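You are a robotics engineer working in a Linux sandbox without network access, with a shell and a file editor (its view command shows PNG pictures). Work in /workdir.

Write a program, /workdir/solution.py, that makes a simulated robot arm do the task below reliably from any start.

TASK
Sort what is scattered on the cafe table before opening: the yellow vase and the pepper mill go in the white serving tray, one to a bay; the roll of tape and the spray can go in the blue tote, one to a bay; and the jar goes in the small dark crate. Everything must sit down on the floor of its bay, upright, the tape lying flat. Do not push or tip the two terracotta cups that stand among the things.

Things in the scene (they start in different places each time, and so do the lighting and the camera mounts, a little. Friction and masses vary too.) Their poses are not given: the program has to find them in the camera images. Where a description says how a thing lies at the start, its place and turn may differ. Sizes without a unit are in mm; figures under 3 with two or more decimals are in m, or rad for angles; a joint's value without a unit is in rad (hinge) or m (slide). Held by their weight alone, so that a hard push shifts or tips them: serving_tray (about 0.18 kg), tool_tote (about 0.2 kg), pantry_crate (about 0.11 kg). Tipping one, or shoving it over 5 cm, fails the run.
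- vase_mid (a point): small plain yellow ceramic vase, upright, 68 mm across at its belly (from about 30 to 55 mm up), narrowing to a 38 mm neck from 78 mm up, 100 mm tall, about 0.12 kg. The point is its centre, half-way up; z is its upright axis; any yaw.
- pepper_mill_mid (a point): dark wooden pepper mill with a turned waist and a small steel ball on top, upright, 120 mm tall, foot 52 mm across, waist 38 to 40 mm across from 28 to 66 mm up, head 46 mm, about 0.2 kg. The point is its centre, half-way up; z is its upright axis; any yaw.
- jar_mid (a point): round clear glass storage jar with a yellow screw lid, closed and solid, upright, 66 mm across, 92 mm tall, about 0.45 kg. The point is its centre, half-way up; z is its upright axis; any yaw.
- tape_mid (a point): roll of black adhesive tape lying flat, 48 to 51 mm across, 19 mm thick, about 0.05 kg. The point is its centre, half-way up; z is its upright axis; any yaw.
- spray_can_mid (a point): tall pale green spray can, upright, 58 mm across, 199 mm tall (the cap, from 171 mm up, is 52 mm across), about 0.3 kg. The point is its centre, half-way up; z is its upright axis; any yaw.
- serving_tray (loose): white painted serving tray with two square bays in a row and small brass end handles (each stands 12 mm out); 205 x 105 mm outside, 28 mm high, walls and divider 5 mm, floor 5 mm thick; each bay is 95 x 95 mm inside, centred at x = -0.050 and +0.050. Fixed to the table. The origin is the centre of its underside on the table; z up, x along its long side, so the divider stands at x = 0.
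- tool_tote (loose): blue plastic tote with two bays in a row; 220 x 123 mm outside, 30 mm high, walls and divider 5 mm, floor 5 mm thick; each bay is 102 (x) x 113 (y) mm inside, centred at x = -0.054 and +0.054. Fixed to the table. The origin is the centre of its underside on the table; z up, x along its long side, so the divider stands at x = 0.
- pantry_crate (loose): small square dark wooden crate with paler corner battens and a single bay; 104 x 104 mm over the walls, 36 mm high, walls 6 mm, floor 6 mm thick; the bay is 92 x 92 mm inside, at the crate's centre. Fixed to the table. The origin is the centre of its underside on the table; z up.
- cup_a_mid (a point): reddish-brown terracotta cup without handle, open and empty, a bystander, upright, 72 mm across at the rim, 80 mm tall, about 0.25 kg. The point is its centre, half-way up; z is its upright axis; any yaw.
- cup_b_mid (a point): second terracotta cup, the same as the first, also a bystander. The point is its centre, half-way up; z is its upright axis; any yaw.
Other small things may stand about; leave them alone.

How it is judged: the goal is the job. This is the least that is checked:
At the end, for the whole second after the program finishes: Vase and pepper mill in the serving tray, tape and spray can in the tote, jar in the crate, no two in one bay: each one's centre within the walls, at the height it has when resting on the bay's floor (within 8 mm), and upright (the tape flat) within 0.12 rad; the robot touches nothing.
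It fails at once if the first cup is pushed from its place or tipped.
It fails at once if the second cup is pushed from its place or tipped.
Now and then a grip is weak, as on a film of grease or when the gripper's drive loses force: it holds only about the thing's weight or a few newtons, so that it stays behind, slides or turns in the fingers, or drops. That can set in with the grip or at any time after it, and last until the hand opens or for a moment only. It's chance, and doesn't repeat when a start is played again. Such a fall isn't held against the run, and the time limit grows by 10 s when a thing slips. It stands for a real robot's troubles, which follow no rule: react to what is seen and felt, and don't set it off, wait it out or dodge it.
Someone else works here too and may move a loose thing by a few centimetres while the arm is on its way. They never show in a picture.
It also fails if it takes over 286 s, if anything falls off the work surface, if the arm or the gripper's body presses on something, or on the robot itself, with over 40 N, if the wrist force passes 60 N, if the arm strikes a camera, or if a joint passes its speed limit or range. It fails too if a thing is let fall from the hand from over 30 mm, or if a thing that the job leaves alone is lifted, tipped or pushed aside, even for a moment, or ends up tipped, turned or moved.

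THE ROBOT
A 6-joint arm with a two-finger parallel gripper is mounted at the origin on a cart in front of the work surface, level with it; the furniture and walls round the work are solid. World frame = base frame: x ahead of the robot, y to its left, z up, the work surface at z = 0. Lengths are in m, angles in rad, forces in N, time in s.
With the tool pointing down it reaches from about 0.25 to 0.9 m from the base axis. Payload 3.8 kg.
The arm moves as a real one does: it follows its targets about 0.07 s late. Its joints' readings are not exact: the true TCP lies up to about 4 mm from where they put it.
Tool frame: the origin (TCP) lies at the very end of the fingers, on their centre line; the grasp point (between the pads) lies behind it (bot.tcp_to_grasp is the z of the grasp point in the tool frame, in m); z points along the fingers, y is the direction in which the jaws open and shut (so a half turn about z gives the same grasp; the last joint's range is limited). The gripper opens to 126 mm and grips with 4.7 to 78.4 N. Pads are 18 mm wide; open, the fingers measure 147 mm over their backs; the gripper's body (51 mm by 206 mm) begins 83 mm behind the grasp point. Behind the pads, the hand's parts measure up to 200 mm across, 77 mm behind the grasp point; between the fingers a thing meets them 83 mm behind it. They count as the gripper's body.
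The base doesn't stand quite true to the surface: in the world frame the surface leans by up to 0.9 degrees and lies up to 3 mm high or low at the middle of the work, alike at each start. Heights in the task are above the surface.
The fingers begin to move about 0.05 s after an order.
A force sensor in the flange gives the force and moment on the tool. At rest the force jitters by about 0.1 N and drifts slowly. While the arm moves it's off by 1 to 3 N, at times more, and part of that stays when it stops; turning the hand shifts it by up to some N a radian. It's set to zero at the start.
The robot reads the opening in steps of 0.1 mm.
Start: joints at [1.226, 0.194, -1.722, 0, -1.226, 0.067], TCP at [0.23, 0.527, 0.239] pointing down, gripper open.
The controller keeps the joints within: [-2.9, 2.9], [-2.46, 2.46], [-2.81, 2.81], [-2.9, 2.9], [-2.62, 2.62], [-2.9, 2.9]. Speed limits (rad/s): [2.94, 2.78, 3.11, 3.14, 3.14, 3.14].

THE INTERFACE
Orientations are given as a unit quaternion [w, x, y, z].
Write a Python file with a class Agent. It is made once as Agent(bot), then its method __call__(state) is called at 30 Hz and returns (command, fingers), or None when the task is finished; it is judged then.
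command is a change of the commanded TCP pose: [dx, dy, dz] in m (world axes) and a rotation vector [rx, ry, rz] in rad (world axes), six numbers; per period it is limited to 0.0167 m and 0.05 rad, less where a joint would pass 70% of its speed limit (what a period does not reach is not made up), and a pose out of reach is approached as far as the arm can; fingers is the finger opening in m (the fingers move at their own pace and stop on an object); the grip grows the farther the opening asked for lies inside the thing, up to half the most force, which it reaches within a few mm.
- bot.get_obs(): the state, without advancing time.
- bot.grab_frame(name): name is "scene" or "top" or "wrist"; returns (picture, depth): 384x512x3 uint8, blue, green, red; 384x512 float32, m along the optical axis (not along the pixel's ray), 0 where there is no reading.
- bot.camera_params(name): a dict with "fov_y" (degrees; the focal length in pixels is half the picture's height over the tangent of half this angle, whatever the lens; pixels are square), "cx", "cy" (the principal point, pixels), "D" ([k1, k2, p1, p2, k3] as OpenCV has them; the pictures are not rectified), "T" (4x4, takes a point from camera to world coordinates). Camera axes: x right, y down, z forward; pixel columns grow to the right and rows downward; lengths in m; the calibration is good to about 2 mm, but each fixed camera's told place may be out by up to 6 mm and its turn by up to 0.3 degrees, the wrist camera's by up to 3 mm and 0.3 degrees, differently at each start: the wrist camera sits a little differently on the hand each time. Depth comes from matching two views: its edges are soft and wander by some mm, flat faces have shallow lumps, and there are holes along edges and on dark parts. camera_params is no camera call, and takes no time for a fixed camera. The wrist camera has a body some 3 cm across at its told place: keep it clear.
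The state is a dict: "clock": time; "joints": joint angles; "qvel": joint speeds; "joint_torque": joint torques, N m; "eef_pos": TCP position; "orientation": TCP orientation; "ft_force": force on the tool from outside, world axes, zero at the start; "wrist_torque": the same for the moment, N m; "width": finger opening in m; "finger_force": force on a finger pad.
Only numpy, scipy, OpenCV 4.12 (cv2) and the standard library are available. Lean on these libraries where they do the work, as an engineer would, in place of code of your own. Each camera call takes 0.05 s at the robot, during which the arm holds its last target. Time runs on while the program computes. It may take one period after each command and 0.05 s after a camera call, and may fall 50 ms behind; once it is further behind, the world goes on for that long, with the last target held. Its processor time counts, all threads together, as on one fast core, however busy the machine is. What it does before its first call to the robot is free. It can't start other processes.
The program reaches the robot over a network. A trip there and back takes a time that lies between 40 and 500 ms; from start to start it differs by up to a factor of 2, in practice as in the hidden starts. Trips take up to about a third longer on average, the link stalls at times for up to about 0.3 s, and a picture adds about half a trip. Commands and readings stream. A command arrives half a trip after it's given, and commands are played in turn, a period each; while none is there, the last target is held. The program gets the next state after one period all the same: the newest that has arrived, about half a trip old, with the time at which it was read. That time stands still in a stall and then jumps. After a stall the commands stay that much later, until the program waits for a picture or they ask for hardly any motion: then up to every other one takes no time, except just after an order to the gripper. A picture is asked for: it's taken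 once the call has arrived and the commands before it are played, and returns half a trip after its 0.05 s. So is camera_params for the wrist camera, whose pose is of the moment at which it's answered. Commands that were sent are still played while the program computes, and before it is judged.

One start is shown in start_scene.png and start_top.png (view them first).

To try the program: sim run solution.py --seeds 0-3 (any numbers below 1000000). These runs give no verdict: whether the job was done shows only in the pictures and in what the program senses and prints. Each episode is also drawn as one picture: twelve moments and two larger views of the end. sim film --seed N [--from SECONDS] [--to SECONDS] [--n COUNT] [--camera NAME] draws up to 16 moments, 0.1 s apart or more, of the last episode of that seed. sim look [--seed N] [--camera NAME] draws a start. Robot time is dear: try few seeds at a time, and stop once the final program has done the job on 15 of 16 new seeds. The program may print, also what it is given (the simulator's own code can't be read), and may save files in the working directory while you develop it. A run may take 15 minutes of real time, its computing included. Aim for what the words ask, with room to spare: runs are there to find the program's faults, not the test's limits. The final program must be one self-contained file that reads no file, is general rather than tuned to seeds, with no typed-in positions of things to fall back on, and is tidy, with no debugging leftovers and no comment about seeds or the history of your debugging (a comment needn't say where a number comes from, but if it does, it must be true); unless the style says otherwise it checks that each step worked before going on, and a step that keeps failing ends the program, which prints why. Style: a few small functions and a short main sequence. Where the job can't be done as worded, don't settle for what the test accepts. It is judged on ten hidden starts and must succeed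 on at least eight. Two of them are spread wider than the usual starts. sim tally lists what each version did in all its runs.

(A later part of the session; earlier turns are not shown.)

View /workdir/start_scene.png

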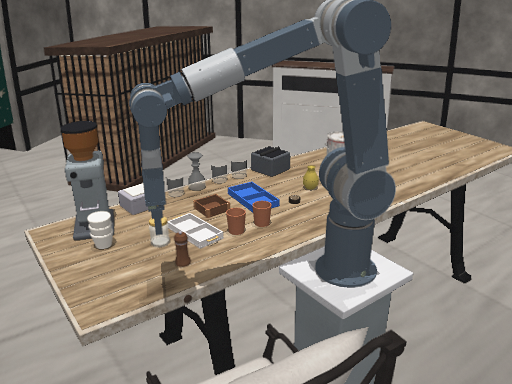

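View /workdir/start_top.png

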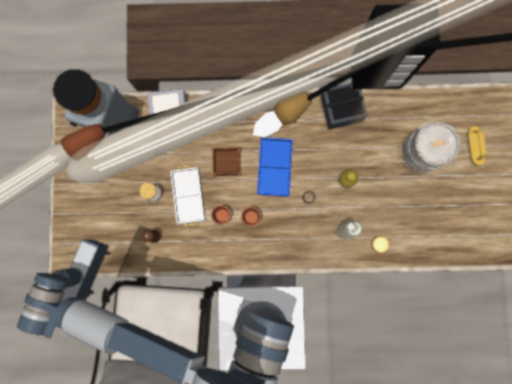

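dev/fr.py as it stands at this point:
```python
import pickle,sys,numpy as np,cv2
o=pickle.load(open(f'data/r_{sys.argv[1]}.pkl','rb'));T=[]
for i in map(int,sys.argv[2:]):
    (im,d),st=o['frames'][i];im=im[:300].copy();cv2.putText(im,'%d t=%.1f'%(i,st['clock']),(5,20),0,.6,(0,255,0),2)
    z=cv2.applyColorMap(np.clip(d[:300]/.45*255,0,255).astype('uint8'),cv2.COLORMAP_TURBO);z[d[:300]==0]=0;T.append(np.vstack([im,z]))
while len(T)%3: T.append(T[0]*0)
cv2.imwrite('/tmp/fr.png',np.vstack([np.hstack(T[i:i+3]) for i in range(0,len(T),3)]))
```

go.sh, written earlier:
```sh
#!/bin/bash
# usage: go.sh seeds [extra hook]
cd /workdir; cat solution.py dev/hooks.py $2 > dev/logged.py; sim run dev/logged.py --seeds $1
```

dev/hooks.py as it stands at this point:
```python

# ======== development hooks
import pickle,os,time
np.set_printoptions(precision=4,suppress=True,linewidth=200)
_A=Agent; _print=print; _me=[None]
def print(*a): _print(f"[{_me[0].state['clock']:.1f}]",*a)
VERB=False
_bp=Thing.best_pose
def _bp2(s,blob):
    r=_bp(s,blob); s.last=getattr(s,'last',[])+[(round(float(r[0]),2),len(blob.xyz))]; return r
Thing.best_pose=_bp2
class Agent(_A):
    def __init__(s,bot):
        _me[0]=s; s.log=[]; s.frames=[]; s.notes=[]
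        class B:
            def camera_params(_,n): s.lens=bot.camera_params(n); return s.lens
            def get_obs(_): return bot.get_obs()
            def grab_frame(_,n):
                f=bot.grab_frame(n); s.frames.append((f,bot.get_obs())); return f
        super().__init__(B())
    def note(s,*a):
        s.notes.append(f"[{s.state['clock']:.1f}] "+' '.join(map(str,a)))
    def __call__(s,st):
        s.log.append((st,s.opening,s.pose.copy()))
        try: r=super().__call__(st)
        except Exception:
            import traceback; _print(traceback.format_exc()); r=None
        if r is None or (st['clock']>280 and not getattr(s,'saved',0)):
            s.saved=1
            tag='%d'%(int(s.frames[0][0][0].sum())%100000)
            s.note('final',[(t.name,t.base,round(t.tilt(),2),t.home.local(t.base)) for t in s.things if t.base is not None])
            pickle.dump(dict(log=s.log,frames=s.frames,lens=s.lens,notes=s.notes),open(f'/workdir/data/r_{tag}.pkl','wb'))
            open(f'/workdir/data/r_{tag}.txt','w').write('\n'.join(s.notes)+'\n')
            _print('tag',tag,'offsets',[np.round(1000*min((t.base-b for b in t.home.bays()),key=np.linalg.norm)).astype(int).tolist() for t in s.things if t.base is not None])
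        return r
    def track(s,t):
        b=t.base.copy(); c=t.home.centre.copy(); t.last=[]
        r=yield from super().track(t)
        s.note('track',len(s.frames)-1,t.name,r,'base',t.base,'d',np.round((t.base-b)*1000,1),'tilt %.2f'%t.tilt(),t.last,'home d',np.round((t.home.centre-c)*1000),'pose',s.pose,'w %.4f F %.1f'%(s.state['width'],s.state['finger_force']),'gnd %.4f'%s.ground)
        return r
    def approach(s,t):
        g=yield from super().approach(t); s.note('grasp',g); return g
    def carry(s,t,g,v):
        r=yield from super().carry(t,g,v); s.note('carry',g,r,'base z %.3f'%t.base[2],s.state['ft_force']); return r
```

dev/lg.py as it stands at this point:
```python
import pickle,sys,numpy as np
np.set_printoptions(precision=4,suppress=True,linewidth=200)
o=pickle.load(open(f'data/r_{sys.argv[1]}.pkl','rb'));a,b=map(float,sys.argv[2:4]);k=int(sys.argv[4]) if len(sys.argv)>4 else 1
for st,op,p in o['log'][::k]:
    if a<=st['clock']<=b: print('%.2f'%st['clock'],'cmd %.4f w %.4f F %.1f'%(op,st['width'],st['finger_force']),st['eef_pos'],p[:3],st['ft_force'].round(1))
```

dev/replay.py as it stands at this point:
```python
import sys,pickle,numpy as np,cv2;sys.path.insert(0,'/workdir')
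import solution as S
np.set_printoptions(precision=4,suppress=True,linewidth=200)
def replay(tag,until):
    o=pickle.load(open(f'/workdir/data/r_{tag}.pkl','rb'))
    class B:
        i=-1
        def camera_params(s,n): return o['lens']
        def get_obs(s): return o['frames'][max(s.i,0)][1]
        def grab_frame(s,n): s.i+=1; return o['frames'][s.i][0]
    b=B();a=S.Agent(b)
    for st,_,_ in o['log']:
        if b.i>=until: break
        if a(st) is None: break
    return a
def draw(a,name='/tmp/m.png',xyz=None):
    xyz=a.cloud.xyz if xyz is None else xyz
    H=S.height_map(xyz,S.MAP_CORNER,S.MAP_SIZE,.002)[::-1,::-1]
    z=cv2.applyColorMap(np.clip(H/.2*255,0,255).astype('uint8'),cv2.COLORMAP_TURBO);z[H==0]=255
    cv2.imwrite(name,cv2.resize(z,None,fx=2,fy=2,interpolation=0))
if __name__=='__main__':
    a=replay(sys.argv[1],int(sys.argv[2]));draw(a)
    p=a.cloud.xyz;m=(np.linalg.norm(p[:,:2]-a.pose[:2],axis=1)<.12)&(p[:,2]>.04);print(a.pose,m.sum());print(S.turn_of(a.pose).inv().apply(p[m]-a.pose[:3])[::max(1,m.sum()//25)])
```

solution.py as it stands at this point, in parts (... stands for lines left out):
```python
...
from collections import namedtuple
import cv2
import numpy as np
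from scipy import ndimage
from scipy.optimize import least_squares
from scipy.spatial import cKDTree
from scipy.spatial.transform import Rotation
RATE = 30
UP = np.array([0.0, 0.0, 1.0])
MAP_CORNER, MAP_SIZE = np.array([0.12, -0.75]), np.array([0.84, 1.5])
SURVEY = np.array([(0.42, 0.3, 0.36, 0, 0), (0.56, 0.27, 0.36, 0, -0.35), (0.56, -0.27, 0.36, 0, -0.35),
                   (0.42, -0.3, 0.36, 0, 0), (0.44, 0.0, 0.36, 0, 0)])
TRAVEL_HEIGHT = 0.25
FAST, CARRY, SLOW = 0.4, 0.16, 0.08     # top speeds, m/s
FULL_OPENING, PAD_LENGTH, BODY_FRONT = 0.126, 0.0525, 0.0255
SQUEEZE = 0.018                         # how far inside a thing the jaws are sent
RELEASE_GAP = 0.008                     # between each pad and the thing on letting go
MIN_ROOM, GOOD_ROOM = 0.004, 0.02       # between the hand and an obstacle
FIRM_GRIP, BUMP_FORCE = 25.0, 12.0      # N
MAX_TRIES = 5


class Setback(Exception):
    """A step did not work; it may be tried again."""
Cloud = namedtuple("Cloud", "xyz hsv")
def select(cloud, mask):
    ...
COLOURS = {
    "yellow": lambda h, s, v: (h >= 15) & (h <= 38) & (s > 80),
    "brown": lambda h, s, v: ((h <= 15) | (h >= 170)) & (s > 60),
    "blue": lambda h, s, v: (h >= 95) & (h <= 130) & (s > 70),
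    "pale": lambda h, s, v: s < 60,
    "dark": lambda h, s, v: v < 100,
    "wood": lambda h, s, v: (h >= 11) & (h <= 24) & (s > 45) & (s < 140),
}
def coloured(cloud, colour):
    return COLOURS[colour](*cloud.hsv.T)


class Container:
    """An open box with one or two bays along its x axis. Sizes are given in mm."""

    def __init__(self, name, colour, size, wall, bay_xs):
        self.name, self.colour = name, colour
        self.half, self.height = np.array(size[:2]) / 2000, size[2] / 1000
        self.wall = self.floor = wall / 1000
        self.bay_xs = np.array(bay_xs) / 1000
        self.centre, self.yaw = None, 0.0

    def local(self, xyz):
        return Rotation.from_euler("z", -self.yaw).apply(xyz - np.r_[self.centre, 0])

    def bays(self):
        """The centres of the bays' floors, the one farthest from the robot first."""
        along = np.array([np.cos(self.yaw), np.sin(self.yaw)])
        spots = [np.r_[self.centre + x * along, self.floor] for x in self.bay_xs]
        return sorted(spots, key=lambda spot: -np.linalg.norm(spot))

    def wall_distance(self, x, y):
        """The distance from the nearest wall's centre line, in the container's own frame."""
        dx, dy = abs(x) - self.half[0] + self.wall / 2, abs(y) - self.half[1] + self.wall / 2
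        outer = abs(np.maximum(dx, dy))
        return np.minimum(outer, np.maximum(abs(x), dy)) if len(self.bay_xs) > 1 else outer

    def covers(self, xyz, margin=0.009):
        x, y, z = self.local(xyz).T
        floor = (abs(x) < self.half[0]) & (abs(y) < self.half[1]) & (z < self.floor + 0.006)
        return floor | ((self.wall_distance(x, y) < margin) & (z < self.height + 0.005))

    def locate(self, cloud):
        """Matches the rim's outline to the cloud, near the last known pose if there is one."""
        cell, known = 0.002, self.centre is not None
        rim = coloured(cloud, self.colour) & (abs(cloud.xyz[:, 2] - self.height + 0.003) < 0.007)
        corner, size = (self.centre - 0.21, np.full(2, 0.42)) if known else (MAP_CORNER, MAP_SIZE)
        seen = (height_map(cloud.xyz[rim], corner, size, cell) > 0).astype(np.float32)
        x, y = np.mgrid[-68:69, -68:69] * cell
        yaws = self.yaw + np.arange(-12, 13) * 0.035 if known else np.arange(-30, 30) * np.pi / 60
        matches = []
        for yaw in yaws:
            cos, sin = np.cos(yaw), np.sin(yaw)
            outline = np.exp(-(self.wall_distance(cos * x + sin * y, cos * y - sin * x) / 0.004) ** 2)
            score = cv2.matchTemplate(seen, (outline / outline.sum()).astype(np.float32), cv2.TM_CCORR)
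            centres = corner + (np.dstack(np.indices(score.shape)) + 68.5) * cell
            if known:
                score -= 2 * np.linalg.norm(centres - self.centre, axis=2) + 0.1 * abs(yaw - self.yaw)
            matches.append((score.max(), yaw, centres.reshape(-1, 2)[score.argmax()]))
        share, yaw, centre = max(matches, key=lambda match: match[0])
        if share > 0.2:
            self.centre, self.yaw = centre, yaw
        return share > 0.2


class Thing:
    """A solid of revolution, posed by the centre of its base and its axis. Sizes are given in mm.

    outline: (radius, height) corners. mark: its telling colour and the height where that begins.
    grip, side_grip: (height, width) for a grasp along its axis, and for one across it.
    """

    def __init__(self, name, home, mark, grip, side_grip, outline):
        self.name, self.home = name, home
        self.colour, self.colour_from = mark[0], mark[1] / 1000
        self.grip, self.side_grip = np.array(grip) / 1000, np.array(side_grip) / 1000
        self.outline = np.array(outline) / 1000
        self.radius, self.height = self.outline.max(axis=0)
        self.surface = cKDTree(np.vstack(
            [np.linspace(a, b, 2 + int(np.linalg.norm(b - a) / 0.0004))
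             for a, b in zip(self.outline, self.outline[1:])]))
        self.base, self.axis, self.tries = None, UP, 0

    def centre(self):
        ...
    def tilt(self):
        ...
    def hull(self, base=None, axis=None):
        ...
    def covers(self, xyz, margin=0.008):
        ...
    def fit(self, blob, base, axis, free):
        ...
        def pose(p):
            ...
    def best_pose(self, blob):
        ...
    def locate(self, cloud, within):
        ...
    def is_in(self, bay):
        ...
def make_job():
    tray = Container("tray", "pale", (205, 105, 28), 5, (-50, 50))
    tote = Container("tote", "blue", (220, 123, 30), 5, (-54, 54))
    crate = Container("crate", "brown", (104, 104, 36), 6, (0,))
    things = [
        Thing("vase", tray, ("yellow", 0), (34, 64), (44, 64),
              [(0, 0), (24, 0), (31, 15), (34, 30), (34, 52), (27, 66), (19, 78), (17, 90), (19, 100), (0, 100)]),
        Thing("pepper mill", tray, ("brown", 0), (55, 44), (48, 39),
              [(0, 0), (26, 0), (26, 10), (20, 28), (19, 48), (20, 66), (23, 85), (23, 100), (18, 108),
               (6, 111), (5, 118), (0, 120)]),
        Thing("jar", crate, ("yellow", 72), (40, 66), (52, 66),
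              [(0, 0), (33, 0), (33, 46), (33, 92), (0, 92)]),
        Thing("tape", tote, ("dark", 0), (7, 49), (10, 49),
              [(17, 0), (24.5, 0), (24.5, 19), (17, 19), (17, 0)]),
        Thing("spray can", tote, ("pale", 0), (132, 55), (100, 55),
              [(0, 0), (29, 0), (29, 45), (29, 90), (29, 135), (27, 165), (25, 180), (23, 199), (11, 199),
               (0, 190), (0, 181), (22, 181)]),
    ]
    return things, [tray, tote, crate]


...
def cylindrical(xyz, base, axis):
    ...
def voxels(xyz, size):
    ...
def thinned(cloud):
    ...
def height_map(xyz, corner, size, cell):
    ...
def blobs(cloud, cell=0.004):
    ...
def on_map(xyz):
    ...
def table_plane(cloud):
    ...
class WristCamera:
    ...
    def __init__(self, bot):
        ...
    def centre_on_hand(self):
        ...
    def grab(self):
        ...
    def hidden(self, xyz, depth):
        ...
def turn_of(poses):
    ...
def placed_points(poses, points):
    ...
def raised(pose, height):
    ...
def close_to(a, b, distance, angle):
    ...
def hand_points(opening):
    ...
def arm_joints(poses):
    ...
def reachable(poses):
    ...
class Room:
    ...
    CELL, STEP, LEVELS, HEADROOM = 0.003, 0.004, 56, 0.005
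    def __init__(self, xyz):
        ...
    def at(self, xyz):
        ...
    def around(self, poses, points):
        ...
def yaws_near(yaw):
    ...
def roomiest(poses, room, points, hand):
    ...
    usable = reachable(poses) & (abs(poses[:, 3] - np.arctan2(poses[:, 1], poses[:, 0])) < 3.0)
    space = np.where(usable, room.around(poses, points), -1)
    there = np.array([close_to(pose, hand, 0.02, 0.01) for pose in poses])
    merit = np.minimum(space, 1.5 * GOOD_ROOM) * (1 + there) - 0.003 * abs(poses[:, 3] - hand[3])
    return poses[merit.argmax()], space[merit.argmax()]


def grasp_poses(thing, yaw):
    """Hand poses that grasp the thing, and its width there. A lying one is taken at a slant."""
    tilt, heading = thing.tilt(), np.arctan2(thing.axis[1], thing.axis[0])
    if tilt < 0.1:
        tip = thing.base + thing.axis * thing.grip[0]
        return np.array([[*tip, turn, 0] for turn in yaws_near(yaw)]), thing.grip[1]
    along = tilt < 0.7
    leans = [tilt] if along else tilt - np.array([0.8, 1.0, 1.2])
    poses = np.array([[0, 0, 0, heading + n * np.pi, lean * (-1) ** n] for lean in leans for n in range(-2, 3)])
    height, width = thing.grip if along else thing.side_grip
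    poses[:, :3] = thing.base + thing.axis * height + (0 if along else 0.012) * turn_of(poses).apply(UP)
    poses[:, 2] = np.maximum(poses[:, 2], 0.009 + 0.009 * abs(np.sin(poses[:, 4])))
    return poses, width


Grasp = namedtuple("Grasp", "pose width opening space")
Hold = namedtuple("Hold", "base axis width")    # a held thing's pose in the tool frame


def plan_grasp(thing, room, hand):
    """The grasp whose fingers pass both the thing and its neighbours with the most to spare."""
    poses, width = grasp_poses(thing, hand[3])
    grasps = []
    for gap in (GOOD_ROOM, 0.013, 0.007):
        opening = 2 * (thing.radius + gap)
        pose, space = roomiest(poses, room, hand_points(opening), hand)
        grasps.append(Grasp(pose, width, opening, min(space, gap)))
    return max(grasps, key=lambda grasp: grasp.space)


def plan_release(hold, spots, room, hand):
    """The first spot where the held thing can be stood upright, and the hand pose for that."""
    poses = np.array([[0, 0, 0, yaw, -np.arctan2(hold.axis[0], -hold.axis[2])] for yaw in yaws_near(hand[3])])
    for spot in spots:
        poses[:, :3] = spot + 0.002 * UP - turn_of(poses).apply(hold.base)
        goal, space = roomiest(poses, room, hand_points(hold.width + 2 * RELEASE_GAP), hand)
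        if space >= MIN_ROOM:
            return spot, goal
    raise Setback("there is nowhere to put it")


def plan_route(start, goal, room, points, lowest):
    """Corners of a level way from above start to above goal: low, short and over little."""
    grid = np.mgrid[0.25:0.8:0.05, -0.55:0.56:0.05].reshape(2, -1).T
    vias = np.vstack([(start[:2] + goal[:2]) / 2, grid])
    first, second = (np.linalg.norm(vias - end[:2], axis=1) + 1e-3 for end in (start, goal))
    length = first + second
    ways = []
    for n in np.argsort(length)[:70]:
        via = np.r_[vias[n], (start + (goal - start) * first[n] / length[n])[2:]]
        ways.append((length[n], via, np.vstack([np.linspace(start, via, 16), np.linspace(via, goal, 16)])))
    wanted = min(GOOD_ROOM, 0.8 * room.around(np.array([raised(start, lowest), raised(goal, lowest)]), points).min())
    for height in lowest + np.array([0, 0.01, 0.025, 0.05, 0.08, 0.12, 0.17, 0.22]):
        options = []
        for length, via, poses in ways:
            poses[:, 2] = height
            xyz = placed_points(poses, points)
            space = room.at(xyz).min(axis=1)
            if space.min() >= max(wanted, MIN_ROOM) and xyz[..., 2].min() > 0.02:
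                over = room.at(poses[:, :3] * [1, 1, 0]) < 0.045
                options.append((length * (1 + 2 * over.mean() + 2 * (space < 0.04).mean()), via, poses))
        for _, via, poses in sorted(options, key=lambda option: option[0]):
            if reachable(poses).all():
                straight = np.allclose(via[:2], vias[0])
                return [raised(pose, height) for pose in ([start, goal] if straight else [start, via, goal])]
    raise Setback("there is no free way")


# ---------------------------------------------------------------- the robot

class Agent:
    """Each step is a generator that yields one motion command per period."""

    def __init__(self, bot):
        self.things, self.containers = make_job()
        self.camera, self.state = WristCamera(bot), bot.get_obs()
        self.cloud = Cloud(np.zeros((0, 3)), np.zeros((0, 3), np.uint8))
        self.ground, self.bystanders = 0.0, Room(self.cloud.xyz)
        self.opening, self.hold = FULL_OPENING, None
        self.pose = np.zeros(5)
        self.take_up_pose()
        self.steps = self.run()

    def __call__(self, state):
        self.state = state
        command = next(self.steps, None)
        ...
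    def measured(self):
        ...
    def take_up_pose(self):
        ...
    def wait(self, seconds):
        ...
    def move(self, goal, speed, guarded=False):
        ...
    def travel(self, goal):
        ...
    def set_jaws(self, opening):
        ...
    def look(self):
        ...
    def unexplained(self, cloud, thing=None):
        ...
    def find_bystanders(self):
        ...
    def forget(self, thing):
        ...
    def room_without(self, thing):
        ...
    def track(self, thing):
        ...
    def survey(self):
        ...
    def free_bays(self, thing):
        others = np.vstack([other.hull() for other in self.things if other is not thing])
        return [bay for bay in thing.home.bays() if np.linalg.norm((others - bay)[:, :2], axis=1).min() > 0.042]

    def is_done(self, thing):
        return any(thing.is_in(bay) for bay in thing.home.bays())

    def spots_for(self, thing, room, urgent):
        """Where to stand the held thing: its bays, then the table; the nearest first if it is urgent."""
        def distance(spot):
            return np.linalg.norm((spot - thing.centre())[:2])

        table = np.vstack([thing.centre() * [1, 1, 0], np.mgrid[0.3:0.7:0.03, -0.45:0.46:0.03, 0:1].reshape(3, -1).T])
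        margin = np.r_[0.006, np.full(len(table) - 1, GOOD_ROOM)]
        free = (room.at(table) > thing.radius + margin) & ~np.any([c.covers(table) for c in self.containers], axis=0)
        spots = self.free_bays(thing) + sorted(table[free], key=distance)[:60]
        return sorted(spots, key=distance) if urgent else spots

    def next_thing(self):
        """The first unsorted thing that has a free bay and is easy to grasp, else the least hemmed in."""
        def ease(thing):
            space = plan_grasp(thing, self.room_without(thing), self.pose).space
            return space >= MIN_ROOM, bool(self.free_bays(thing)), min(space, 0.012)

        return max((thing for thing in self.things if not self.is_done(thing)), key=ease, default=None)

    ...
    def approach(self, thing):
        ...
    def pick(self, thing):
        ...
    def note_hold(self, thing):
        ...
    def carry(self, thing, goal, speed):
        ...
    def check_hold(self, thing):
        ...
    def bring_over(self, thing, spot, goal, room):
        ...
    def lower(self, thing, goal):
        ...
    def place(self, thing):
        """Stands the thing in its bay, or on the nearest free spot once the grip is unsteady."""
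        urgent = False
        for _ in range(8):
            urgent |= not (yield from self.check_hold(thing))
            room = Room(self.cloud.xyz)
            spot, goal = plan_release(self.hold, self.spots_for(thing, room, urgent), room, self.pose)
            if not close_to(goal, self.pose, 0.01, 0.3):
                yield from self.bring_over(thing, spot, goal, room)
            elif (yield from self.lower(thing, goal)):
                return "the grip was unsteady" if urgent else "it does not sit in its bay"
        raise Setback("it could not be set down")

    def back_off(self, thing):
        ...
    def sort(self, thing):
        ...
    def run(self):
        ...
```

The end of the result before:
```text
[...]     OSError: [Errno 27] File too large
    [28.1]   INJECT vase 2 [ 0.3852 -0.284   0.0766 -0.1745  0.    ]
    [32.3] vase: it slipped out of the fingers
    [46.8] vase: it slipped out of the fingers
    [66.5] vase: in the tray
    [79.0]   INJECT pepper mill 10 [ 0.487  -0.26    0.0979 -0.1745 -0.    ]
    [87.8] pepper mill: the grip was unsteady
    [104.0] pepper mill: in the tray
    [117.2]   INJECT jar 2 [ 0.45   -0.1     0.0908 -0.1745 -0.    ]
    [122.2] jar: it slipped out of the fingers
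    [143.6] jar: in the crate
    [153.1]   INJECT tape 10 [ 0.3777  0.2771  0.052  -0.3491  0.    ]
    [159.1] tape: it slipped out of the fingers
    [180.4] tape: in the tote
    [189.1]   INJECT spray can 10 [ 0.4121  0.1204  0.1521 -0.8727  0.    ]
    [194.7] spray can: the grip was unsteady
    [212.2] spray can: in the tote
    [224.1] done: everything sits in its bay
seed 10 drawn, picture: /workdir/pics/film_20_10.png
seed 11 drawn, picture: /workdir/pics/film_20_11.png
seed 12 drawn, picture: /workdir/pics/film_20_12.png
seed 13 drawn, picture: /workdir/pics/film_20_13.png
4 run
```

```bash
cd /workdir; ls -la data; sim film --seed 10 --from 26.8 --to 30 --n 8 --camera wrist; python3 -c "
import cv2,numpy as np
cv2.imwrite('/tmp/m.png',np.vstack([cv2.imread('pics/film_20_%d.png'%i)[675:] for i in (10,12)]))"
```

View /tmp/m.png

```text
total 559948
drwxr-xr-x 2 agent agent     4096 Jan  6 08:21 .
drwxr-xr-x 5 agent agent     4096 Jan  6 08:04 ..
-rw-r--r-- 1 agent agent  4130711 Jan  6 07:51 p0.pkl
-rw-r--r-- 1 agent agent 67108864 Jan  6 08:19 r_24699.pkl
-rw-r--r-- 1 agent agent 52599238 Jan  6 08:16 r_28318.pkl
-rw-r--r-- 1 agent agent     9546 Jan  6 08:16 r_28318.txt
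-rw-r--r-- 1 agent agent 67108864 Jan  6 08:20 r_34349.pkl
-rw-r--r-- 1 agent agent 55361908 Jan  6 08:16 r_37431.pkl
-rw-r--r-- 1 agent agent    10190 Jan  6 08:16 r_37431.txt
-rw-r--r-- 1 agent agent 67108864 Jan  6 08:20 r_5517.pkl
-rw-r--r-- 1 agent agent 51069250 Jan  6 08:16 r_56310.pkl
-rw-r--r-- 1 agent agent     9443 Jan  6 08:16 r_56310.txt
-rw-r--r-- 1 agent agent 67108864 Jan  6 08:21 r_81192.pkl
-rw-r--r-- 1 agent agent 52600004 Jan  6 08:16 r_88109.pkl
-rw-r--r-- 1 agent agent     9674 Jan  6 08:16 r_88109.txt
-rw-r--r-- 1 agent agent 51149541 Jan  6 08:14 r_99219.pkl
-rw-r--r-- 1 agent agent     9351 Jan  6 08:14 r_99219.txt
-rw-r--r-- 1 agent agent 12664846 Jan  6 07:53 s_0.pkl
-rw-r--r-- 1 agent agent  8422464 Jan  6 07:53 s_1.pkl
-rw-r--r-- 1 agent agent  8422464 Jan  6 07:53 s_2.pkl
-rw-r--r-- 1 agent agent  8422464 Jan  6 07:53 s_3.pkl
picture: /workdir/pics/part_2_10.png
```

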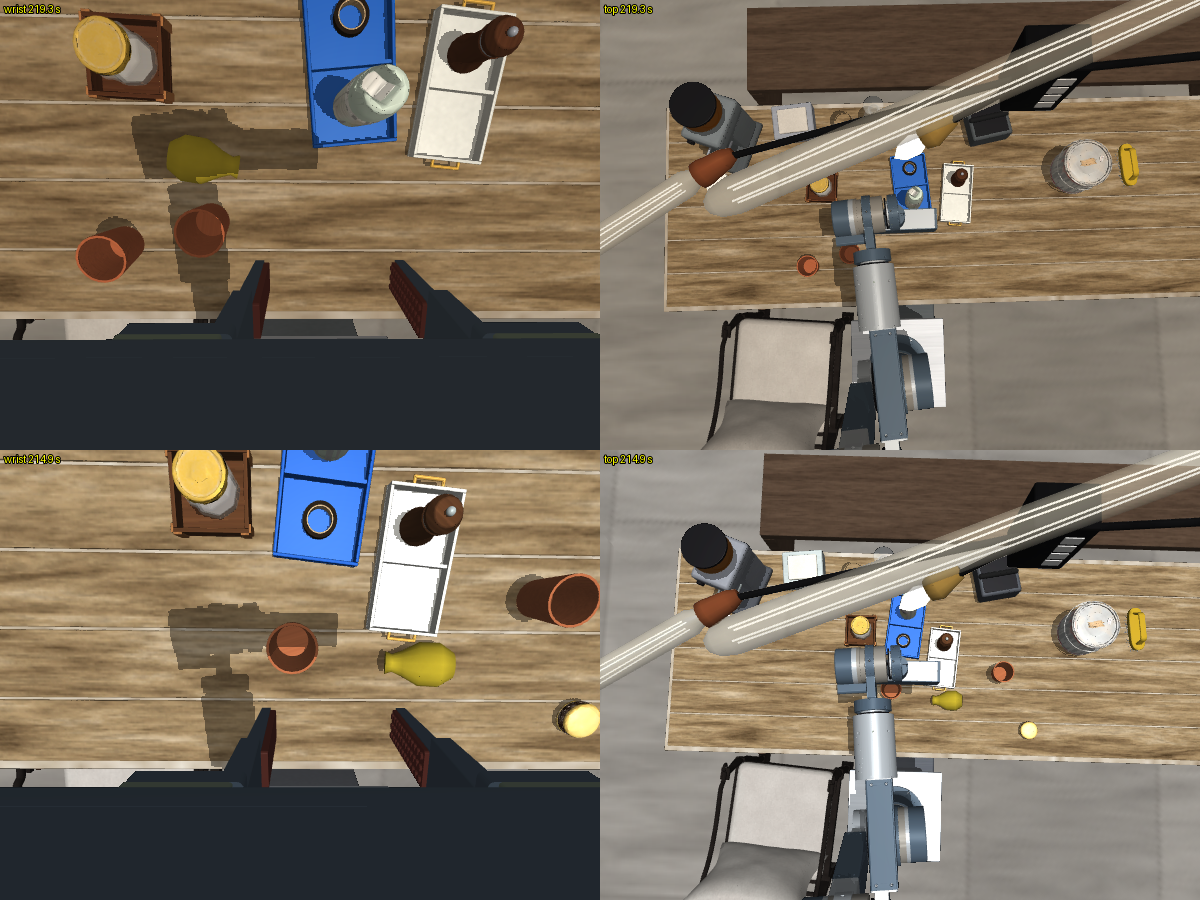

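```bash
cd /workdir; rm data/r_24699.pkl data/r_34349.pkl data/r_5517.pkl data/r_81192.pkl; python3 - <<'E'
h=open('dev/hooks.py').read()
h=h.replace("""            pickle.dump(dict(log=s.log,frames=s.frames,lens=s.lens,notes=s.notes),open(f'/workdir/data/r_{tag}.pkl','wb'))
""","""            pickle.dump(dict(log=s.log,frames=s.frames[:25],lens=s.lens,notes=s.notes),open(f'/workdir/data/r_{tag}.pkl','wb'))
            for k in range(1,1+(len(s.frames)-1)//25): pickle.dump(s.frames[25*k:25*k+25],open(f'/workdir/data/r_{tag}.{k}','wb'))
""")
open('dev/hooks.py','w').write(h)
open('dev/ld.py','w').write('''import pickle,os
def load(tag):
    o=pickle.load(open(f'/workdir/data/r_{tag}.pkl','rb'));k=1
    while os.path.exists(f'/workdir/data/r_{tag}.{k}'): o['frames']+=pickle.load(open(f'/workdir/data/r_{tag}.{k}','rb'));k+=1
    return o
''')
for f,a in (('fr',"pickle.load(open(f'data/r_{sys.argv[1]}.pkl','rb'))"),('replay',"pickle.load(open(f'/workdir/data/r_{tag}.pkl','rb'))")):
    s=open(f'dev/{f}.py').read();assert a in s
    open(f'dev/{f}.py','w').write('from ld import load\n'+s.replace(a,'load(sys.argv[1])' if f=='fr' else 'load(tag)'))

s=open('solution.py').read()
def rep(a,b):
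    global s
    assert s.count(a)==1,a
    s=s.replace(a,b)
rep("""    grip, side_grip: (height, width) for a grasp along its axis, and for one across it.""",
"""    grips: (height, width) for the grasp along its axis, and then for those across it.""")
rep("def __init__(self, name, home, mark, grip, side_grip, outline):","def __init__(self, name, home, mark, grips, outline):")
rep("self.grip, self.side_grip = np.array(grip) / 1000, np.array(side_grip) / 1000","self.grips = np.array(grips) / 1000")
rep("(34, 64), (44, 64)","[(34, 64), (44, 64), (86, 38)]")
rep("(55, 44), (48, 39)","[(55, 44), (48, 39), (90, 44)]")
rep("(40, 66), (52, 66)","[(40, 66), (50, 66)]")
rep("(7, 49), (10, 49)","[(7, 49), (10, 49)]")
rep("(132, 55), (100, 55)","[(132, 55), (100, 56), (130, 55)]")
a=s.index("def grasp_poses(");b=s.index("def plan_route(")
s=s[:a]+'''Grasp = namedtuple("Grasp", "pose width opening space")
Hold = namedtuple("Hold", "base axis width")    # a held thing's pose in the tool frame


def grasp_options(thing, yaw):
    """Sets of hand poses that grasp the thing, the best set first, each with the width gripped.

    A lying thing is taken at a slant, so that it can be stood up, or failing that from above.
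    """
    tilt, heading = thing.tilt(), np.arctan2(thing.axis[1], thing.axis[0])
    if tilt < 0.1:
        height, width = thing.grips[0]
        yield np.array([[*(thing.base + thing.axis * height), turn, 0] for turn in yaws_near(yaw)]), width
        return
    along = [(0, thing.grips[0])] if tilt < 0.9 else []
    across = [(slant, grip) for slant in (SLANT, 1.0, 1.15, np.pi / 2) for grip in thing.grips[1:] if slant < tilt + 0.5]
    for slant, (height, width) in along + across:
        poses = np.array([[0, 0, 0, heading + n * np.pi, (tilt - slant) * (-1) ** n] for n in range(-2, 3)])
        poses[:, :3] = thing.base + thing.axis * height + (0.012 if slant else 0) * turn_of(poses).apply(UP)
        poses[:, 2] = np.maximum(poses[:, 2], 0.008 + 0.009 * abs(np.sin(poses[:, 4])))
        yield poses, width


def plan_grasp(thing, room, hand):
    """The first grasp whose fingers pass the thing and its neighbours with ease, else the roomiest."""
    grasps = []
    for poses, width in grasp_options(thing, hand[3]):
        for gap in (GOOD_ROOM, 0.013, 0.008):
            opening = width + 2 * gap + 0.004
            pose, space = roomiest(poses, room, hand_points(opening), hand)
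            grasps.append(Grasp(pose, width, opening, min(space, gap)))
        if max(grasp.space for grasp in grasps) >= 0.008:
            break
    return max(grasps, key=lambda grasp: grasp.space)


def plan_release(thing, hold, spots, room, hand):
    """The first spot where the held thing can be stood upright, and the hand pose for that."""
    poses = np.array([[0, 0, 0, yaw, -np.arctan2(hold.axis[0], -hold.axis[2])] for yaw in yaws_near(hand[3])])
    for spot in spots:
        poses[:, :3] = spot + 0.002 * UP - turn_of(poses).apply(hold.base)
        goal, space = roomiest(poses, room, hand_points(hold.width + 2 * RELEASE_GAP), hand)
        if space >= MIN_ROOM:
            return spot, goal
    return None


def plan_lay_down(thing, hold, spots, room, hand):
    """The first spot where the held thing can lie with room for a slanted grasp, and the hand pose."""
    lean = np.arctan2(hold.axis[0], -hold.axis[2])
    poses = np.array([[0, 0, 0, yaw, np.copysign(np.pi / 2, lean) - lean] for yaw in yaws_near(hand[3])])
    hull = thing.hull(hold.base, hold.axis)
    poses[:, 2] = 0.002 - placed_points(poses[:1], hull)[..., 2].min()
    slant = [0, 0, 0, 0, np.copysign(np.pi / 2 - SLANT, lean)]
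    for spot in spots:
        poses[:, :2] = spot[:2]
        usable = poses[reachable(poses + slant) & (room.around(poses + slant, hand_points(0.1)) > 0.012)]
        if len(usable):
            goal, space = roomiest(usable, room, np.vstack([hand_points(0.1), hull]), hand)
            if space >= 0.012:
                return spot, goal
    return None


'''+s[b:]
rep("MIN_ROOM, GOOD_ROOM","SLANT = 0.8                             # between the fingers and a lying thing's axis, rad\nMIN_ROOM, GOOD_ROOM") if False else None
rep("RELEASE_GAP = 0.008 ","SLANT = 0.8                             # between the fingers and a lying thing's axis, rad\nRELEASE_GAP = 0.008 ")
rep("""            spot, goal = plan_release(self.hold, self.spots_for(thing, room, urgent), room, self.pose)
""","""            spot, goal = self.plan_set_down(thing, room, urgent)
""")
a=s.index("    def spots_for(");b=s.index("    def next_thing(")
s=s[:a]+'''    def plan_set_down(self, thing, room, urgent):
        """Upright in a bay, else upright on the table, else lying; the nearest spot if it is urgent."""
        def distance(spot):
            return np.linalg.norm((spot - self.pose[:3])[:2])

        grid = np.mgrid[0.3:0.7:0.04, -0.48:0.49:0.04, 0:1].reshape(3, -1).T
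        table = np.vstack([thing.centre() * [1, 1, 0], grid])
        margin = np.r_[0.006, np.full(len(grid), GOOD_ROOM)]
        free = (room.at(table) > thing.radius + margin) & ~np.any([c.covers(table) for c in self.containers], axis=0)
        table = sorted(table[free], key=distance)
        spots = sorted(self.free_bays(thing) + table, key=distance) if urgent else self.free_bays(thing) + table
        plan = plan_release(thing, self.hold, spots, room, self.pose) if -self.hold.axis[2] > 0.3 else None
        plan = plan or plan_lay_down(thing, self.hold, table, room, self.pose)
        if not plan:
            raise Setback("there is nowhere to put it")
        return plan

'''+s[b:]
s=s.replace("def plan_release(thing, hold,","def plan_release(hold,").replace("plan_release(thing, self.hold,","plan_release(self.hold,")
open('solution.py','w').write(s)
E
cat > dev/feas.py <<'E'
from replay import *
import collections,time
rng=np.random.default_rng(0);C=collections.Counter()
for tag in ['28318','37431','56310','88109','99219']:
    a=replay(tag,5)
    for t in [a.things[i] for i in (0,1,2,4)]:
        b0=t.base.copy();cl=a.cloud.xyz[~t.covers(a.cloud.xyz,.015)];room=S.Room(cl);n=0
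        while n<8:
            c=b0+(t.home.bays()[0]-b0)*rng.uniform()+rng.normal(0,.05,3);c[2]=t.radius;h=rng.uniform(0,6.28)
            t.axis=np.array([np.cos(h),np.sin(h),0]);t.base=c-t.axis*t.height/2
            if room.at(t.hull()).min()<.002 or any(k.covers(c[None]*[1,1,0])[0] for k in a.containers): continue
            n+=1;a.pose=np.array([.44,0,.36,0,0]);t0=time.time();g=S.plan_grasp(t,room,a.pose)
            if g.space<S.MIN_ROOM: C[t.name,'nograsp']+=1;continue
            a.pose=g.pose.copy();a.turn=S.turn_of(a.pose);a.state=dict(width=g.width);keep=a.cloud;a.note_hold(t);a.cloud=keep
            sl=round(np.arccos(-a.hold.axis[2]),1);a.pose[2]+=.045;t.base[2]+=.045
            try:
                spot,goal=a.plan_set_down(t,room,False);kind='bay' if spot[2]>0 else 'table'
                pts=np.vstack([S.hand_points(g.width),t.hull(a.hold.base,a.hold.axis)])
                try: r=S.plan_route(a.pose,goal,room,pts,max(goal[2]-spot[2]+t.home.height+.012,a.pose[2]))
                except S.Setback: kind+=' NOROUTE';print(t.name,a.pose,goal,S.arm_joints(np.array([a.pose,goal])))
            except S.Setback: kind='NOWHERE'
            C[t.name,f'{sl} {kind}']+=1
            if time.time()-t0>2: print('slow',time.time()-t0,kind)
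        t.base,t.axis=b0,S.UP
for k in sorted(C): print(k,C[k])
E
python3 dev/feas.py
```

```text
('jar', '0.8 bay') 17
('jar', '1.0 bay') 7
('jar', '1.2 bay') 6
('jar', '1.2 table') 1
('jar', '1.6 table') 6
('jar', 'nograsp') 3
('pepper mill', '0.8 bay') 24
('pepper mill', '1.0 bay') 1
('pepper mill', '1.2 bay') 1
('pepper mill', '1.6 table') 8
('pepper mill', 'nograsp') 6
('spray can', '0.8 bay') 25
('spray can', '1.0 bay') 3
('spray can', '1.2 bay') 3
('spray can', '1.6 table') 4
('spray can', 'nograsp') 5
('vase', '0.8 bay') 20
('vase', '1.0 bay') 4
('vase', '1.2 bay') 8
('vase', '1.6 table') 7
('vase', 'nograsp') 1
```

```bash
cd /workdir; cat > dev/topple.py <<'E'

_B=Agent
class Agent(_B):
    """lays each tall thing over on its first try"""
    def __init__(s,bot):
        super().__init__(bot); s.rng=np.random.default_rng(int(s.frames[0][0][0].sum())); s.hit=set()
    def is_done(s,t): return t.name=='tape' or super().is_done(t)
    def place(s,t):
        if t.name in s.hit or t.name not in WHICH: return (yield from super().place(t))
        s.hit.add(t.name); room=Room(s.cloud.xyz)
        grid=np.mgrid[.36:.6:.02,-.4:.41:.02,0:1].reshape(3,-1).T
        tilt=s.rng.choice([-.8,.8]); best=None
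        for k in range(400):
            g=np.r_[grid[s.rng.integers(len(grid))][:2],0,s.rng.uniform(-2,2),tilt]
            hull=t.hull(s.hold.base,s.hold.axis); g[2]=.003-placed_points(g[None],hull)[...,2].min()
            ax=turn_of(g).apply(s.hold.axis)*[1,1,0]; ax/=np.linalg.norm(ax); b=(g[:3]+turn_of(g).apply(s.hold.base))*[1,1,0]
            sp=min(room.around(g[None],np.vstack([hand_points(.1),hull]))[0],room.at(t.hull(b,ax)*[1,1,0]).min(),(b+ax*t.height)[0]-.25,b[0]-.25)
            if reachable(g[None])[0] and (best is None or sp>best[0]): best=sp,g
        g=best[1]
        for c in (raised(s.pose,.33),raised(g,.33),g): yield from s.carry(t,c,.25)
        yield from s.wait(.5)
        s.hold=None; s.opening=.12; yield from s.wait(1.5)
        return 'TOPPLED'
WHICH=('vase','pepper mill','jar','spray can')
E
dev/go.sh 14-16 dev/topple.py
```

```text
seed 14: ran (259.66 s, 19.65 s of it while the program computed)
  peaks (forces smoothed over 0.04 s; joint_speed as a share of its limit): {'wrist_N': 7.45, 'joint_speed': 0.51}
  printed:
    [47.6] vase: TOPPLED
    [70.9] vase: in the tray
    [104.8] pepper mill: TOPPLED
    [127.2] pepper mill: in the tray
    [158.9] jar: TOPPLED
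    [181.6] jar: in the crate
    [193.3] spray can: a poor grip, 9 N at 52 mm
    [222.3] spray can: TOPPLED
    [245.1] spray can: in the tote
    [257.5] done: everything sits in its bay
    tag 30067 offsets [[1, 1, -2], [3, 3, 0], [2, 1, 0], [-70, 266, -6], [0, 1, 0]]
seed 15: ran (221.79 s, 19.05 s of it while the program computed)
  peaks (forces smoothed over 0.04 s; joint_speed as a share of its limit): {'wrist_N': 5.97, 'joint_speed': 0.63}
  printed:
    [28.1] vase: TOPPLED
    [48.0] vase: in the tray
    [79.0] pepper mill: TOPPLED
    [105.6] pepper mill: in the tray
    [135.8] jar: TOPPLED
    [156.6] jar: it is not where it was
    [177.4] jar: it is not where it was
    [198.5] jar: it is not where it was
    [219.4] jar: it is not where it was
    [219.4] stopped: the jar failed 5 times
    tag 13897 offsets [[5, -6, -1], [-3, 2, 0], [-311, 117, 28], [-243, 475, -6], [-105, 468, -5]]
seed 16: stopped at 137.07 s: the arm or the gripper's body pressed on something with over 40 N (gripper body/arm wrist3 on cup_b_c8) (137.07 s, 10.58 s of it while the program computed)
  peaks (forces smoothed over 0.04 s; joint_speed as a share of its limit): {'wrist_N': 39.94, 'joint_speed': 0.51}; upsets: ['vase was moved 20 mm at 17.7 s']
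  printed:
    [50.6] vase: TOPPLED
    [73.2] vase: in the tray
    [86.7] pepper mill: a poor grip, 8 N at 44 mm
    [115.0] pepper mill: TOPPLED
seed 14 drawn, picture: /workdir/pics/film_23_14.png
seed 15 drawn, picture: /workdir/pics/film_23_15.png
seed 16 drawn, picture: /workdir/pics/film_23_16.png
3 run
```

```bash
cd /workdir; grep -n "jar" data/r_13897.txt | cut -c1-250 | tail -12; sim film --seed 16 --from 127 --to 137.1 --n 8 --camera scene;  sim film --seed 16 --from 133 --to 137.1 --n 4 --camera top; ls pics | grep part
```

View /workdir/pics/film_23_16.png

```text
43:[110.2] track 27 jar True base [ 0.5673  0.0078 -0.0003] d [-2.2  3.   0. ] tilt 0.00 [(0.97, 1589)] home d [0. 0.] pose [ 0.5694  0.0049  0.1251 -2.4385  0.    ] w 0.1100 F 0.0 gnd 0.0035
45:[112.9] track 28 jar True base [ 0.5673  0.008  -0.0004] d [ 0.   0.1 -0.1] tilt 0.00 [(0.97, 1624)] home d [0. 0.] pose [ 0.5673  0.0078  0.0396 -2.4385  0.    ] w 0.1100 F 0.0 gnd 0.0036
50:[123.8] track 29 jar False base [0.3754 0.1684 0.0267] d [0. 0. 0.] tilt 0.80 [] home d [0. 0.] pose [ 0.38    0.14    0.1622 -1.4137  0.8   ] w 0.1199 F 0.0 gnd 0.0055
51:[141.7] track 35 jar False base [0.4056 0.1264 0.034 ] d [0. 0. 0.] tilt 1.61 [] home d [0. 0.] pose [ 0.4157  0.0863  0.0949  1.8164 -0.8053] w 0.1100 F 0.0 gnd 0.0045
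52:[143.3] track 36 jar False base [0.4056 0.1264 0.034 ] d [0. 0. 0.] tilt 1.61 [] home d [0. 0.] pose [ 0.4157  0.0863  0.1168  1.8164 -0.8053] w 0.1100 F 0.0 gnd 0.0037
53:[162.5] track 42 jar False base [0.406  0.1287 0.0338] d [0. 0. 0.] tilt 1.61 [] home d [0. 0.] pose [ 0.416   0.0886  0.0931  1.8164 -0.8053] w 0.1100 F 0.0 gnd 0.0041
54:[164.2] track 43 jar False base [0.406  0.1287 0.0338] d [0. 0. 0.] tilt 1.61 [] home d [0. 0.] pose [ 0.416   0.0886  0.1159  1.8164 -0.8053] w 0.1100 F 0.0 gnd 0.0040
55:[183.5] track 49 jar False base [0.4062 0.1279 0.0339] d [0. 0. 0.] tilt 1.61 [] home d [0. 0.] pose [ 0.4162  0.0878  0.0932  1.8164 -0.8053] w 0.1100 F 0.0 gnd 0.0041
56:[185.1] track 50 jar False base [0.4062 0.1279 0.0339] d [0. 0. 0.] tilt 1.61 [] home d [0. 0.] pose [ 0.4162  0.0878  0.1161  1.8164 -0.8053] w 0.1100 F 0.0 gnd 0.0039
57:[204.5] track 56 jar False base [0.4057 0.1286 0.0339] d [0. 0. 0.] tilt 1.61 [] home d [0. 0.] pose [ 0.4157  0.0885  0.0949  1.8164 -0.8053] w 0.1100 F 0.0 gnd 0.0041
58:[206.1] track 57 jar False base [0.4057 0.1286 0.0339] d [0. 0. 0.] tilt 1.61 [] home d [0. 0.] pose [ 0.4157  0.0885  0.1158  1.8164 -0.8053] w 0.1100 F 0.0 gnd 0.0042
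59:[219.4] final [('vase', array([0.7106, 0.1775, 0.0043]), np.float64(0.0), array([ 0.0558, -0.0058,  0.0043])), ('pepper mill', array([0.6035, 0.1982, 0.0049]), np.float64(0.0), array([-0.0531,  0.0017,  0.0049])), ('jar', array([0.4061, 0.128 , 0.
picture: /workdir/pics/part_3_16.png
picture: /workdir/pics/part_4_16.png
part_0_1.png
part_1_4.png
part_2_10.png
part_3_16.png
part_4_16.png
```

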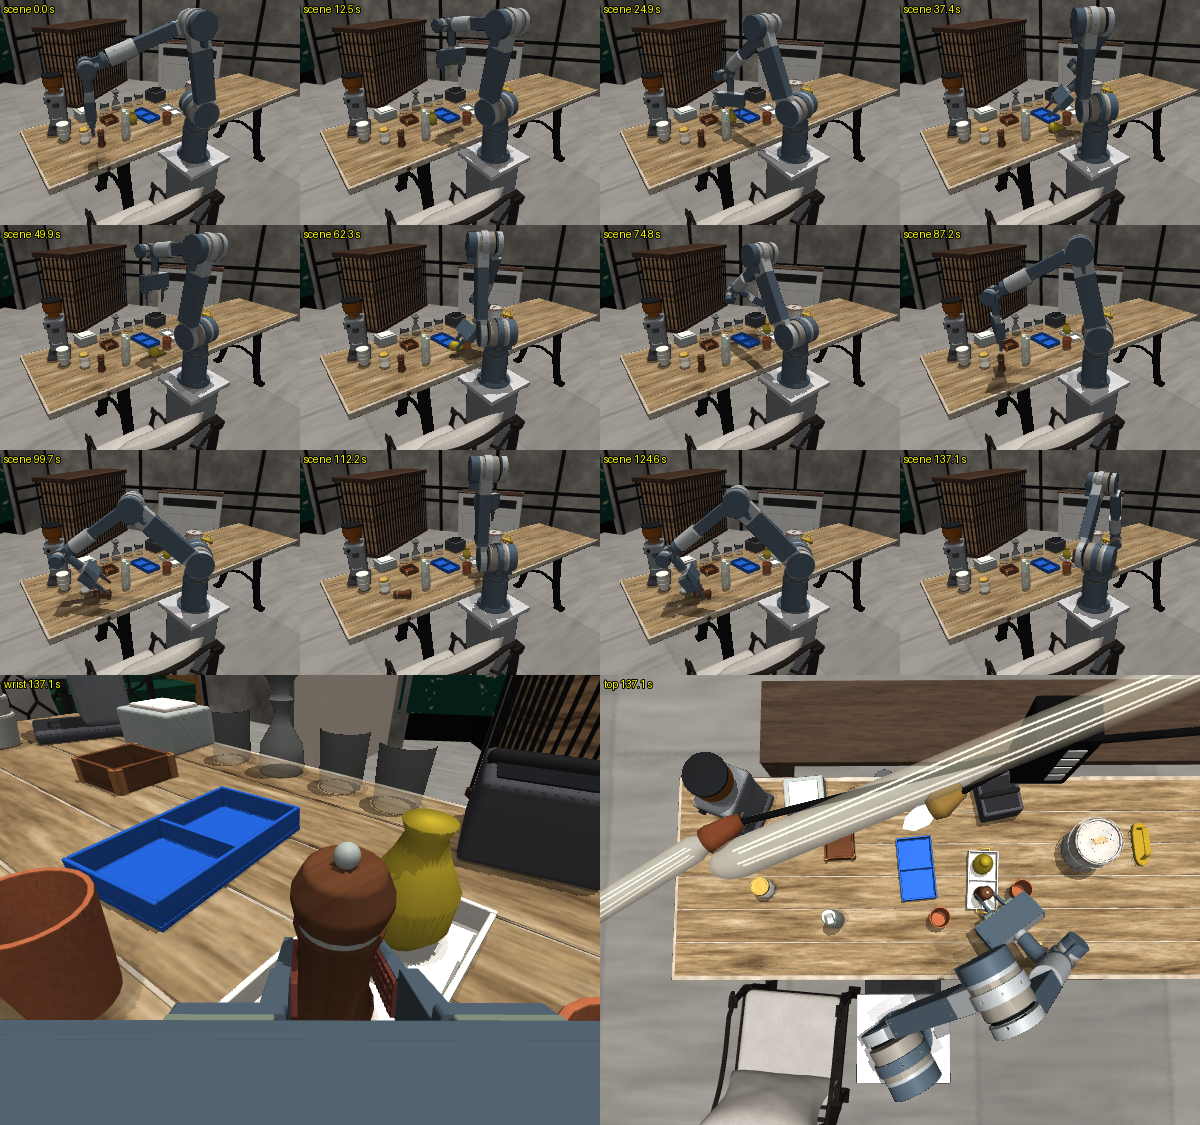

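```bash
cd /workdir; python3 dev/fr.py 13897 29 35 36
```

View /tmp/fr.png

```bash
cd /workdir; grep -n "track\|grasp" data/r_30067.txt | cut -c1-250 | tail -22
```

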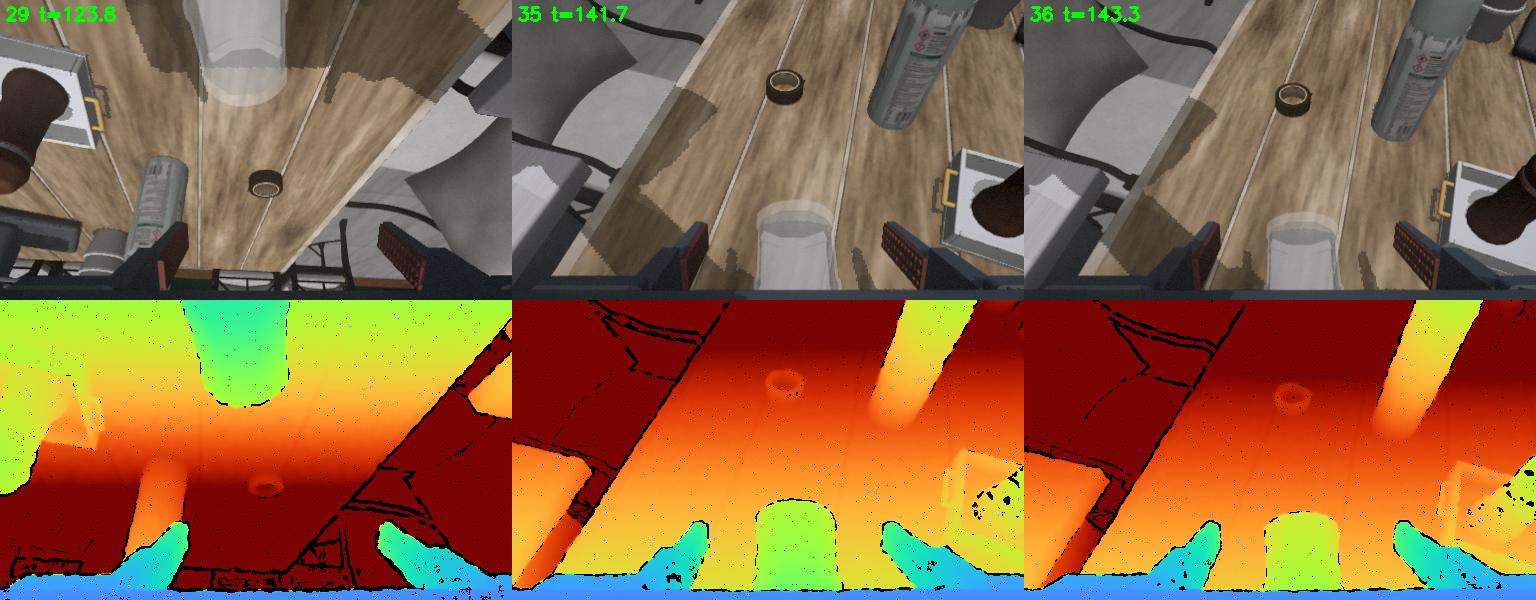

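```text
45:[135.1] track 33 jar True base [ 0.4544 -0.2352 -0.0002] d [1.6 0.7 0. ] tilt 0.00 [(0.97, 1768)] home d [0. 0.] pose [ 0.4528 -0.2358  0.0398  1.4905  0.    ] w 0.1100 F 0.0 gnd 0.0024
50:[146.1] track 34 jar False base [ 0.3603 -0.0682  0.0267] d [0. 0. 0.] tilt 0.80 [] home d [0. 0.] pose [ 0.36   -0.04    0.1659  1.5258  0.8   ] w 0.1199 F 0.0 gnd 0.0010
51:[165.2] track 40 jar True base [ 0.3317 -0.0242  0.0337] d [-1.6 -2.2  0. ] tilt 1.60 [(0.96, 2845)] home d [0. 0.] pose [0.3224 0.0179 0.0975 1.8351 0.8007] w 0.1100 F 0.0 gnd 0.0025
52:[165.5] grasp Grasp(pose=array([0.3209, 0.0158, 0.0238, 1.8351, 0.8007]), width=np.float64(0.066), opening=np.float64(0.11000000000000001), space=0.02)
53:[167.9] track 41 jar True base [ 0.3315 -0.0244  0.0339] d [-0.2 -0.2  0.2] tilt 1.60 [(0.97, 1665)] home d [0. 0.] pose [0.3209 0.0158 0.0243 1.8351 0.8007] w 0.1100 F 0.0 gnd 0.0020
55:[171.3] track 42 jar True base [ 0.3312 -0.0239  0.0861] d [-0.3  0.4  0.5] tilt 1.60 [(0.97, 1701)] home d [0. 0.] pose [0.3209 0.0158 0.0762 1.8351 0.8007] w 0.0658 F 39.2 gnd 0.0019
59:[176.4] track 43 jar True base [0.6335 0.1702 0.0458] d [-0.5  0.2 -4.2] tilt 0.00 [(0.97, 1713)] home d [0. 0.] pose [ 0.6293  0.1773  0.087   2.1842 -0.8   ] w 0.0658 F 39.2 gnd 0.0062
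63:[181.6] track 44 jar True base [0.6339 0.17   0.0059] d [-0.1  0.  -2.1] tilt 0.00 [(0.98, 1077)] home d [1. 3.] pose [ 0.6299  0.1771  0.1498  2.1842 -0.8   ] w 0.0818 F 0.0 gnd 0.0064
64:[185.7] track 45 spray can True base [0.5262 0.4182 0.0001] d [-3.4  0.1 -0.1] tilt 0.00 [(0.89, 1278)] home d [0. 0.] pose [0.5295 0.4181 0.2288 2.1842 0.    ] w 0.0989 F 0.0 gnd 0.0067
65:[186.1] grasp Grasp(pose=array([0.5262, 0.4182, 0.1321, 2.1842, 0.    ]), width=np.float64(0.055), opening=np.float64(0.099), space=0.02)
66:[188.8] track 46 spray can True base [ 0.5256  0.4192 -0.0002] d [-0.5  1.  -0.2] tilt 0.00 [(0.94, 1824)] home d [0. 0.] pose [0.5262 0.4182 0.132  2.1842 0.    ] w 0.0989 F 0.0 gnd 0.0067
67:[193.3] track 47 spray can True base [0.5262 0.419  0.0004] d [ 0.6 -0.2  0.5] tilt 0.00 [(0.89, 1182)] home d [0. 0.] pose [0.5262 0.4182 0.2489 2.1842 0.    ] w 0.0989 F 0.0 gnd 0.0067
68:[195.1] track 48 spray can True base [0.5262 0.419  0.0003] d [ 0.  -0.  -0.1] tilt 0.00 [(0.89, 1342)] home d [0. 0.] pose [0.5262 0.419  0.2294 2.1842 0.    ] w 0.0989 F 0.0 gnd 0.0067
69:[195.5] grasp Grasp(pose=array([0.5262, 0.419 , 0.1323, 2.1842, 0.    ]), width=np.float64(0.055), opening=np.float64(0.099), space=0.02)
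70:[198.2] track 49 spray can True base [0.5258 0.4193 0.    ] d [-0.4  0.4 -0.3] tilt 0.00 [(0.94, 1838)] home d [0. 0.] pose [0.5262 0.419  0.1323 2.1842 0.    ] w 0.0989 F 0.0 gnd 0.0067
75:[209.9] track 50 spray can True base [ 0.336  -0.183   0.0279] d [ -2.2 -11.1   4.1] tilt 1.57 [(0.98, 2601)] home d [0. 0.] pose [ 0.36   -0.08    0.2345  1.3391  0.8   ] w 0.1201 F 0.0 gnd 0.0007
76:[227.9] track 56 spray can True base [ 0.3422 -0.1563  0.0273] d [ 0.8  4.8 -0.4] tilt 1.57 [(0.96, 3851)] home d [0. 0.] pose [ 0.3623 -0.0719  0.0888  1.3408  0.7678] w 0.1000 F 0.0 gnd 0.0013
77:[228.3] grasp Grasp(pose=array([ 0.3631, -0.0671,  0.019 ,  1.3408,  0.7678]), width=np.float64(0.056), opening=np.float64(0.1), space=0.02)
78:[230.7] track 57 spray can True base [ 0.3426 -0.1557  0.0271] d [ 0.4  0.6 -0.3] tilt 1.57 [(0.93, 2103)] home d [0. 0.] pose [ 0.3631 -0.0671  0.0187  1.3408  0.7678] w 0.1000 F 0.0 gnd 0.0016
80:[233.9] track 58 spray can True base [ 0.3417 -0.1553  0.0735] d [-0.9  0.4  0.3] tilt 1.57 [(0.93, 2164)] home d [0. 0.] pose [ 0.3631 -0.0671  0.0651  1.3408  0.7678] w 0.0557 F 39.2 gnd 0.0014
84:[239.2] track 59 spray can True base [ 0.6922 -0.1883  0.0419] d [ 0.2 -1.1 -2.1] tilt 0.00 [(0.93, 2183)] home d [0. 0.] pose [ 0.6946 -0.1789  0.1315  1.3408 -0.8   ] w 0.0557 F 39.2 gnd 0.0046
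88:[245.1] track 60 spray can True base [ 0.6922 -0.1908  0.0055] d [ 0.3 -3.6 -1.5] tilt 0.00 [(0.84, 638)] home d [0. 0.] pose [ 0.6943 -0.1778  0.2563  1.3408 -0.8   ] w 0.0717 F 0.0 gnd 0.0044
```

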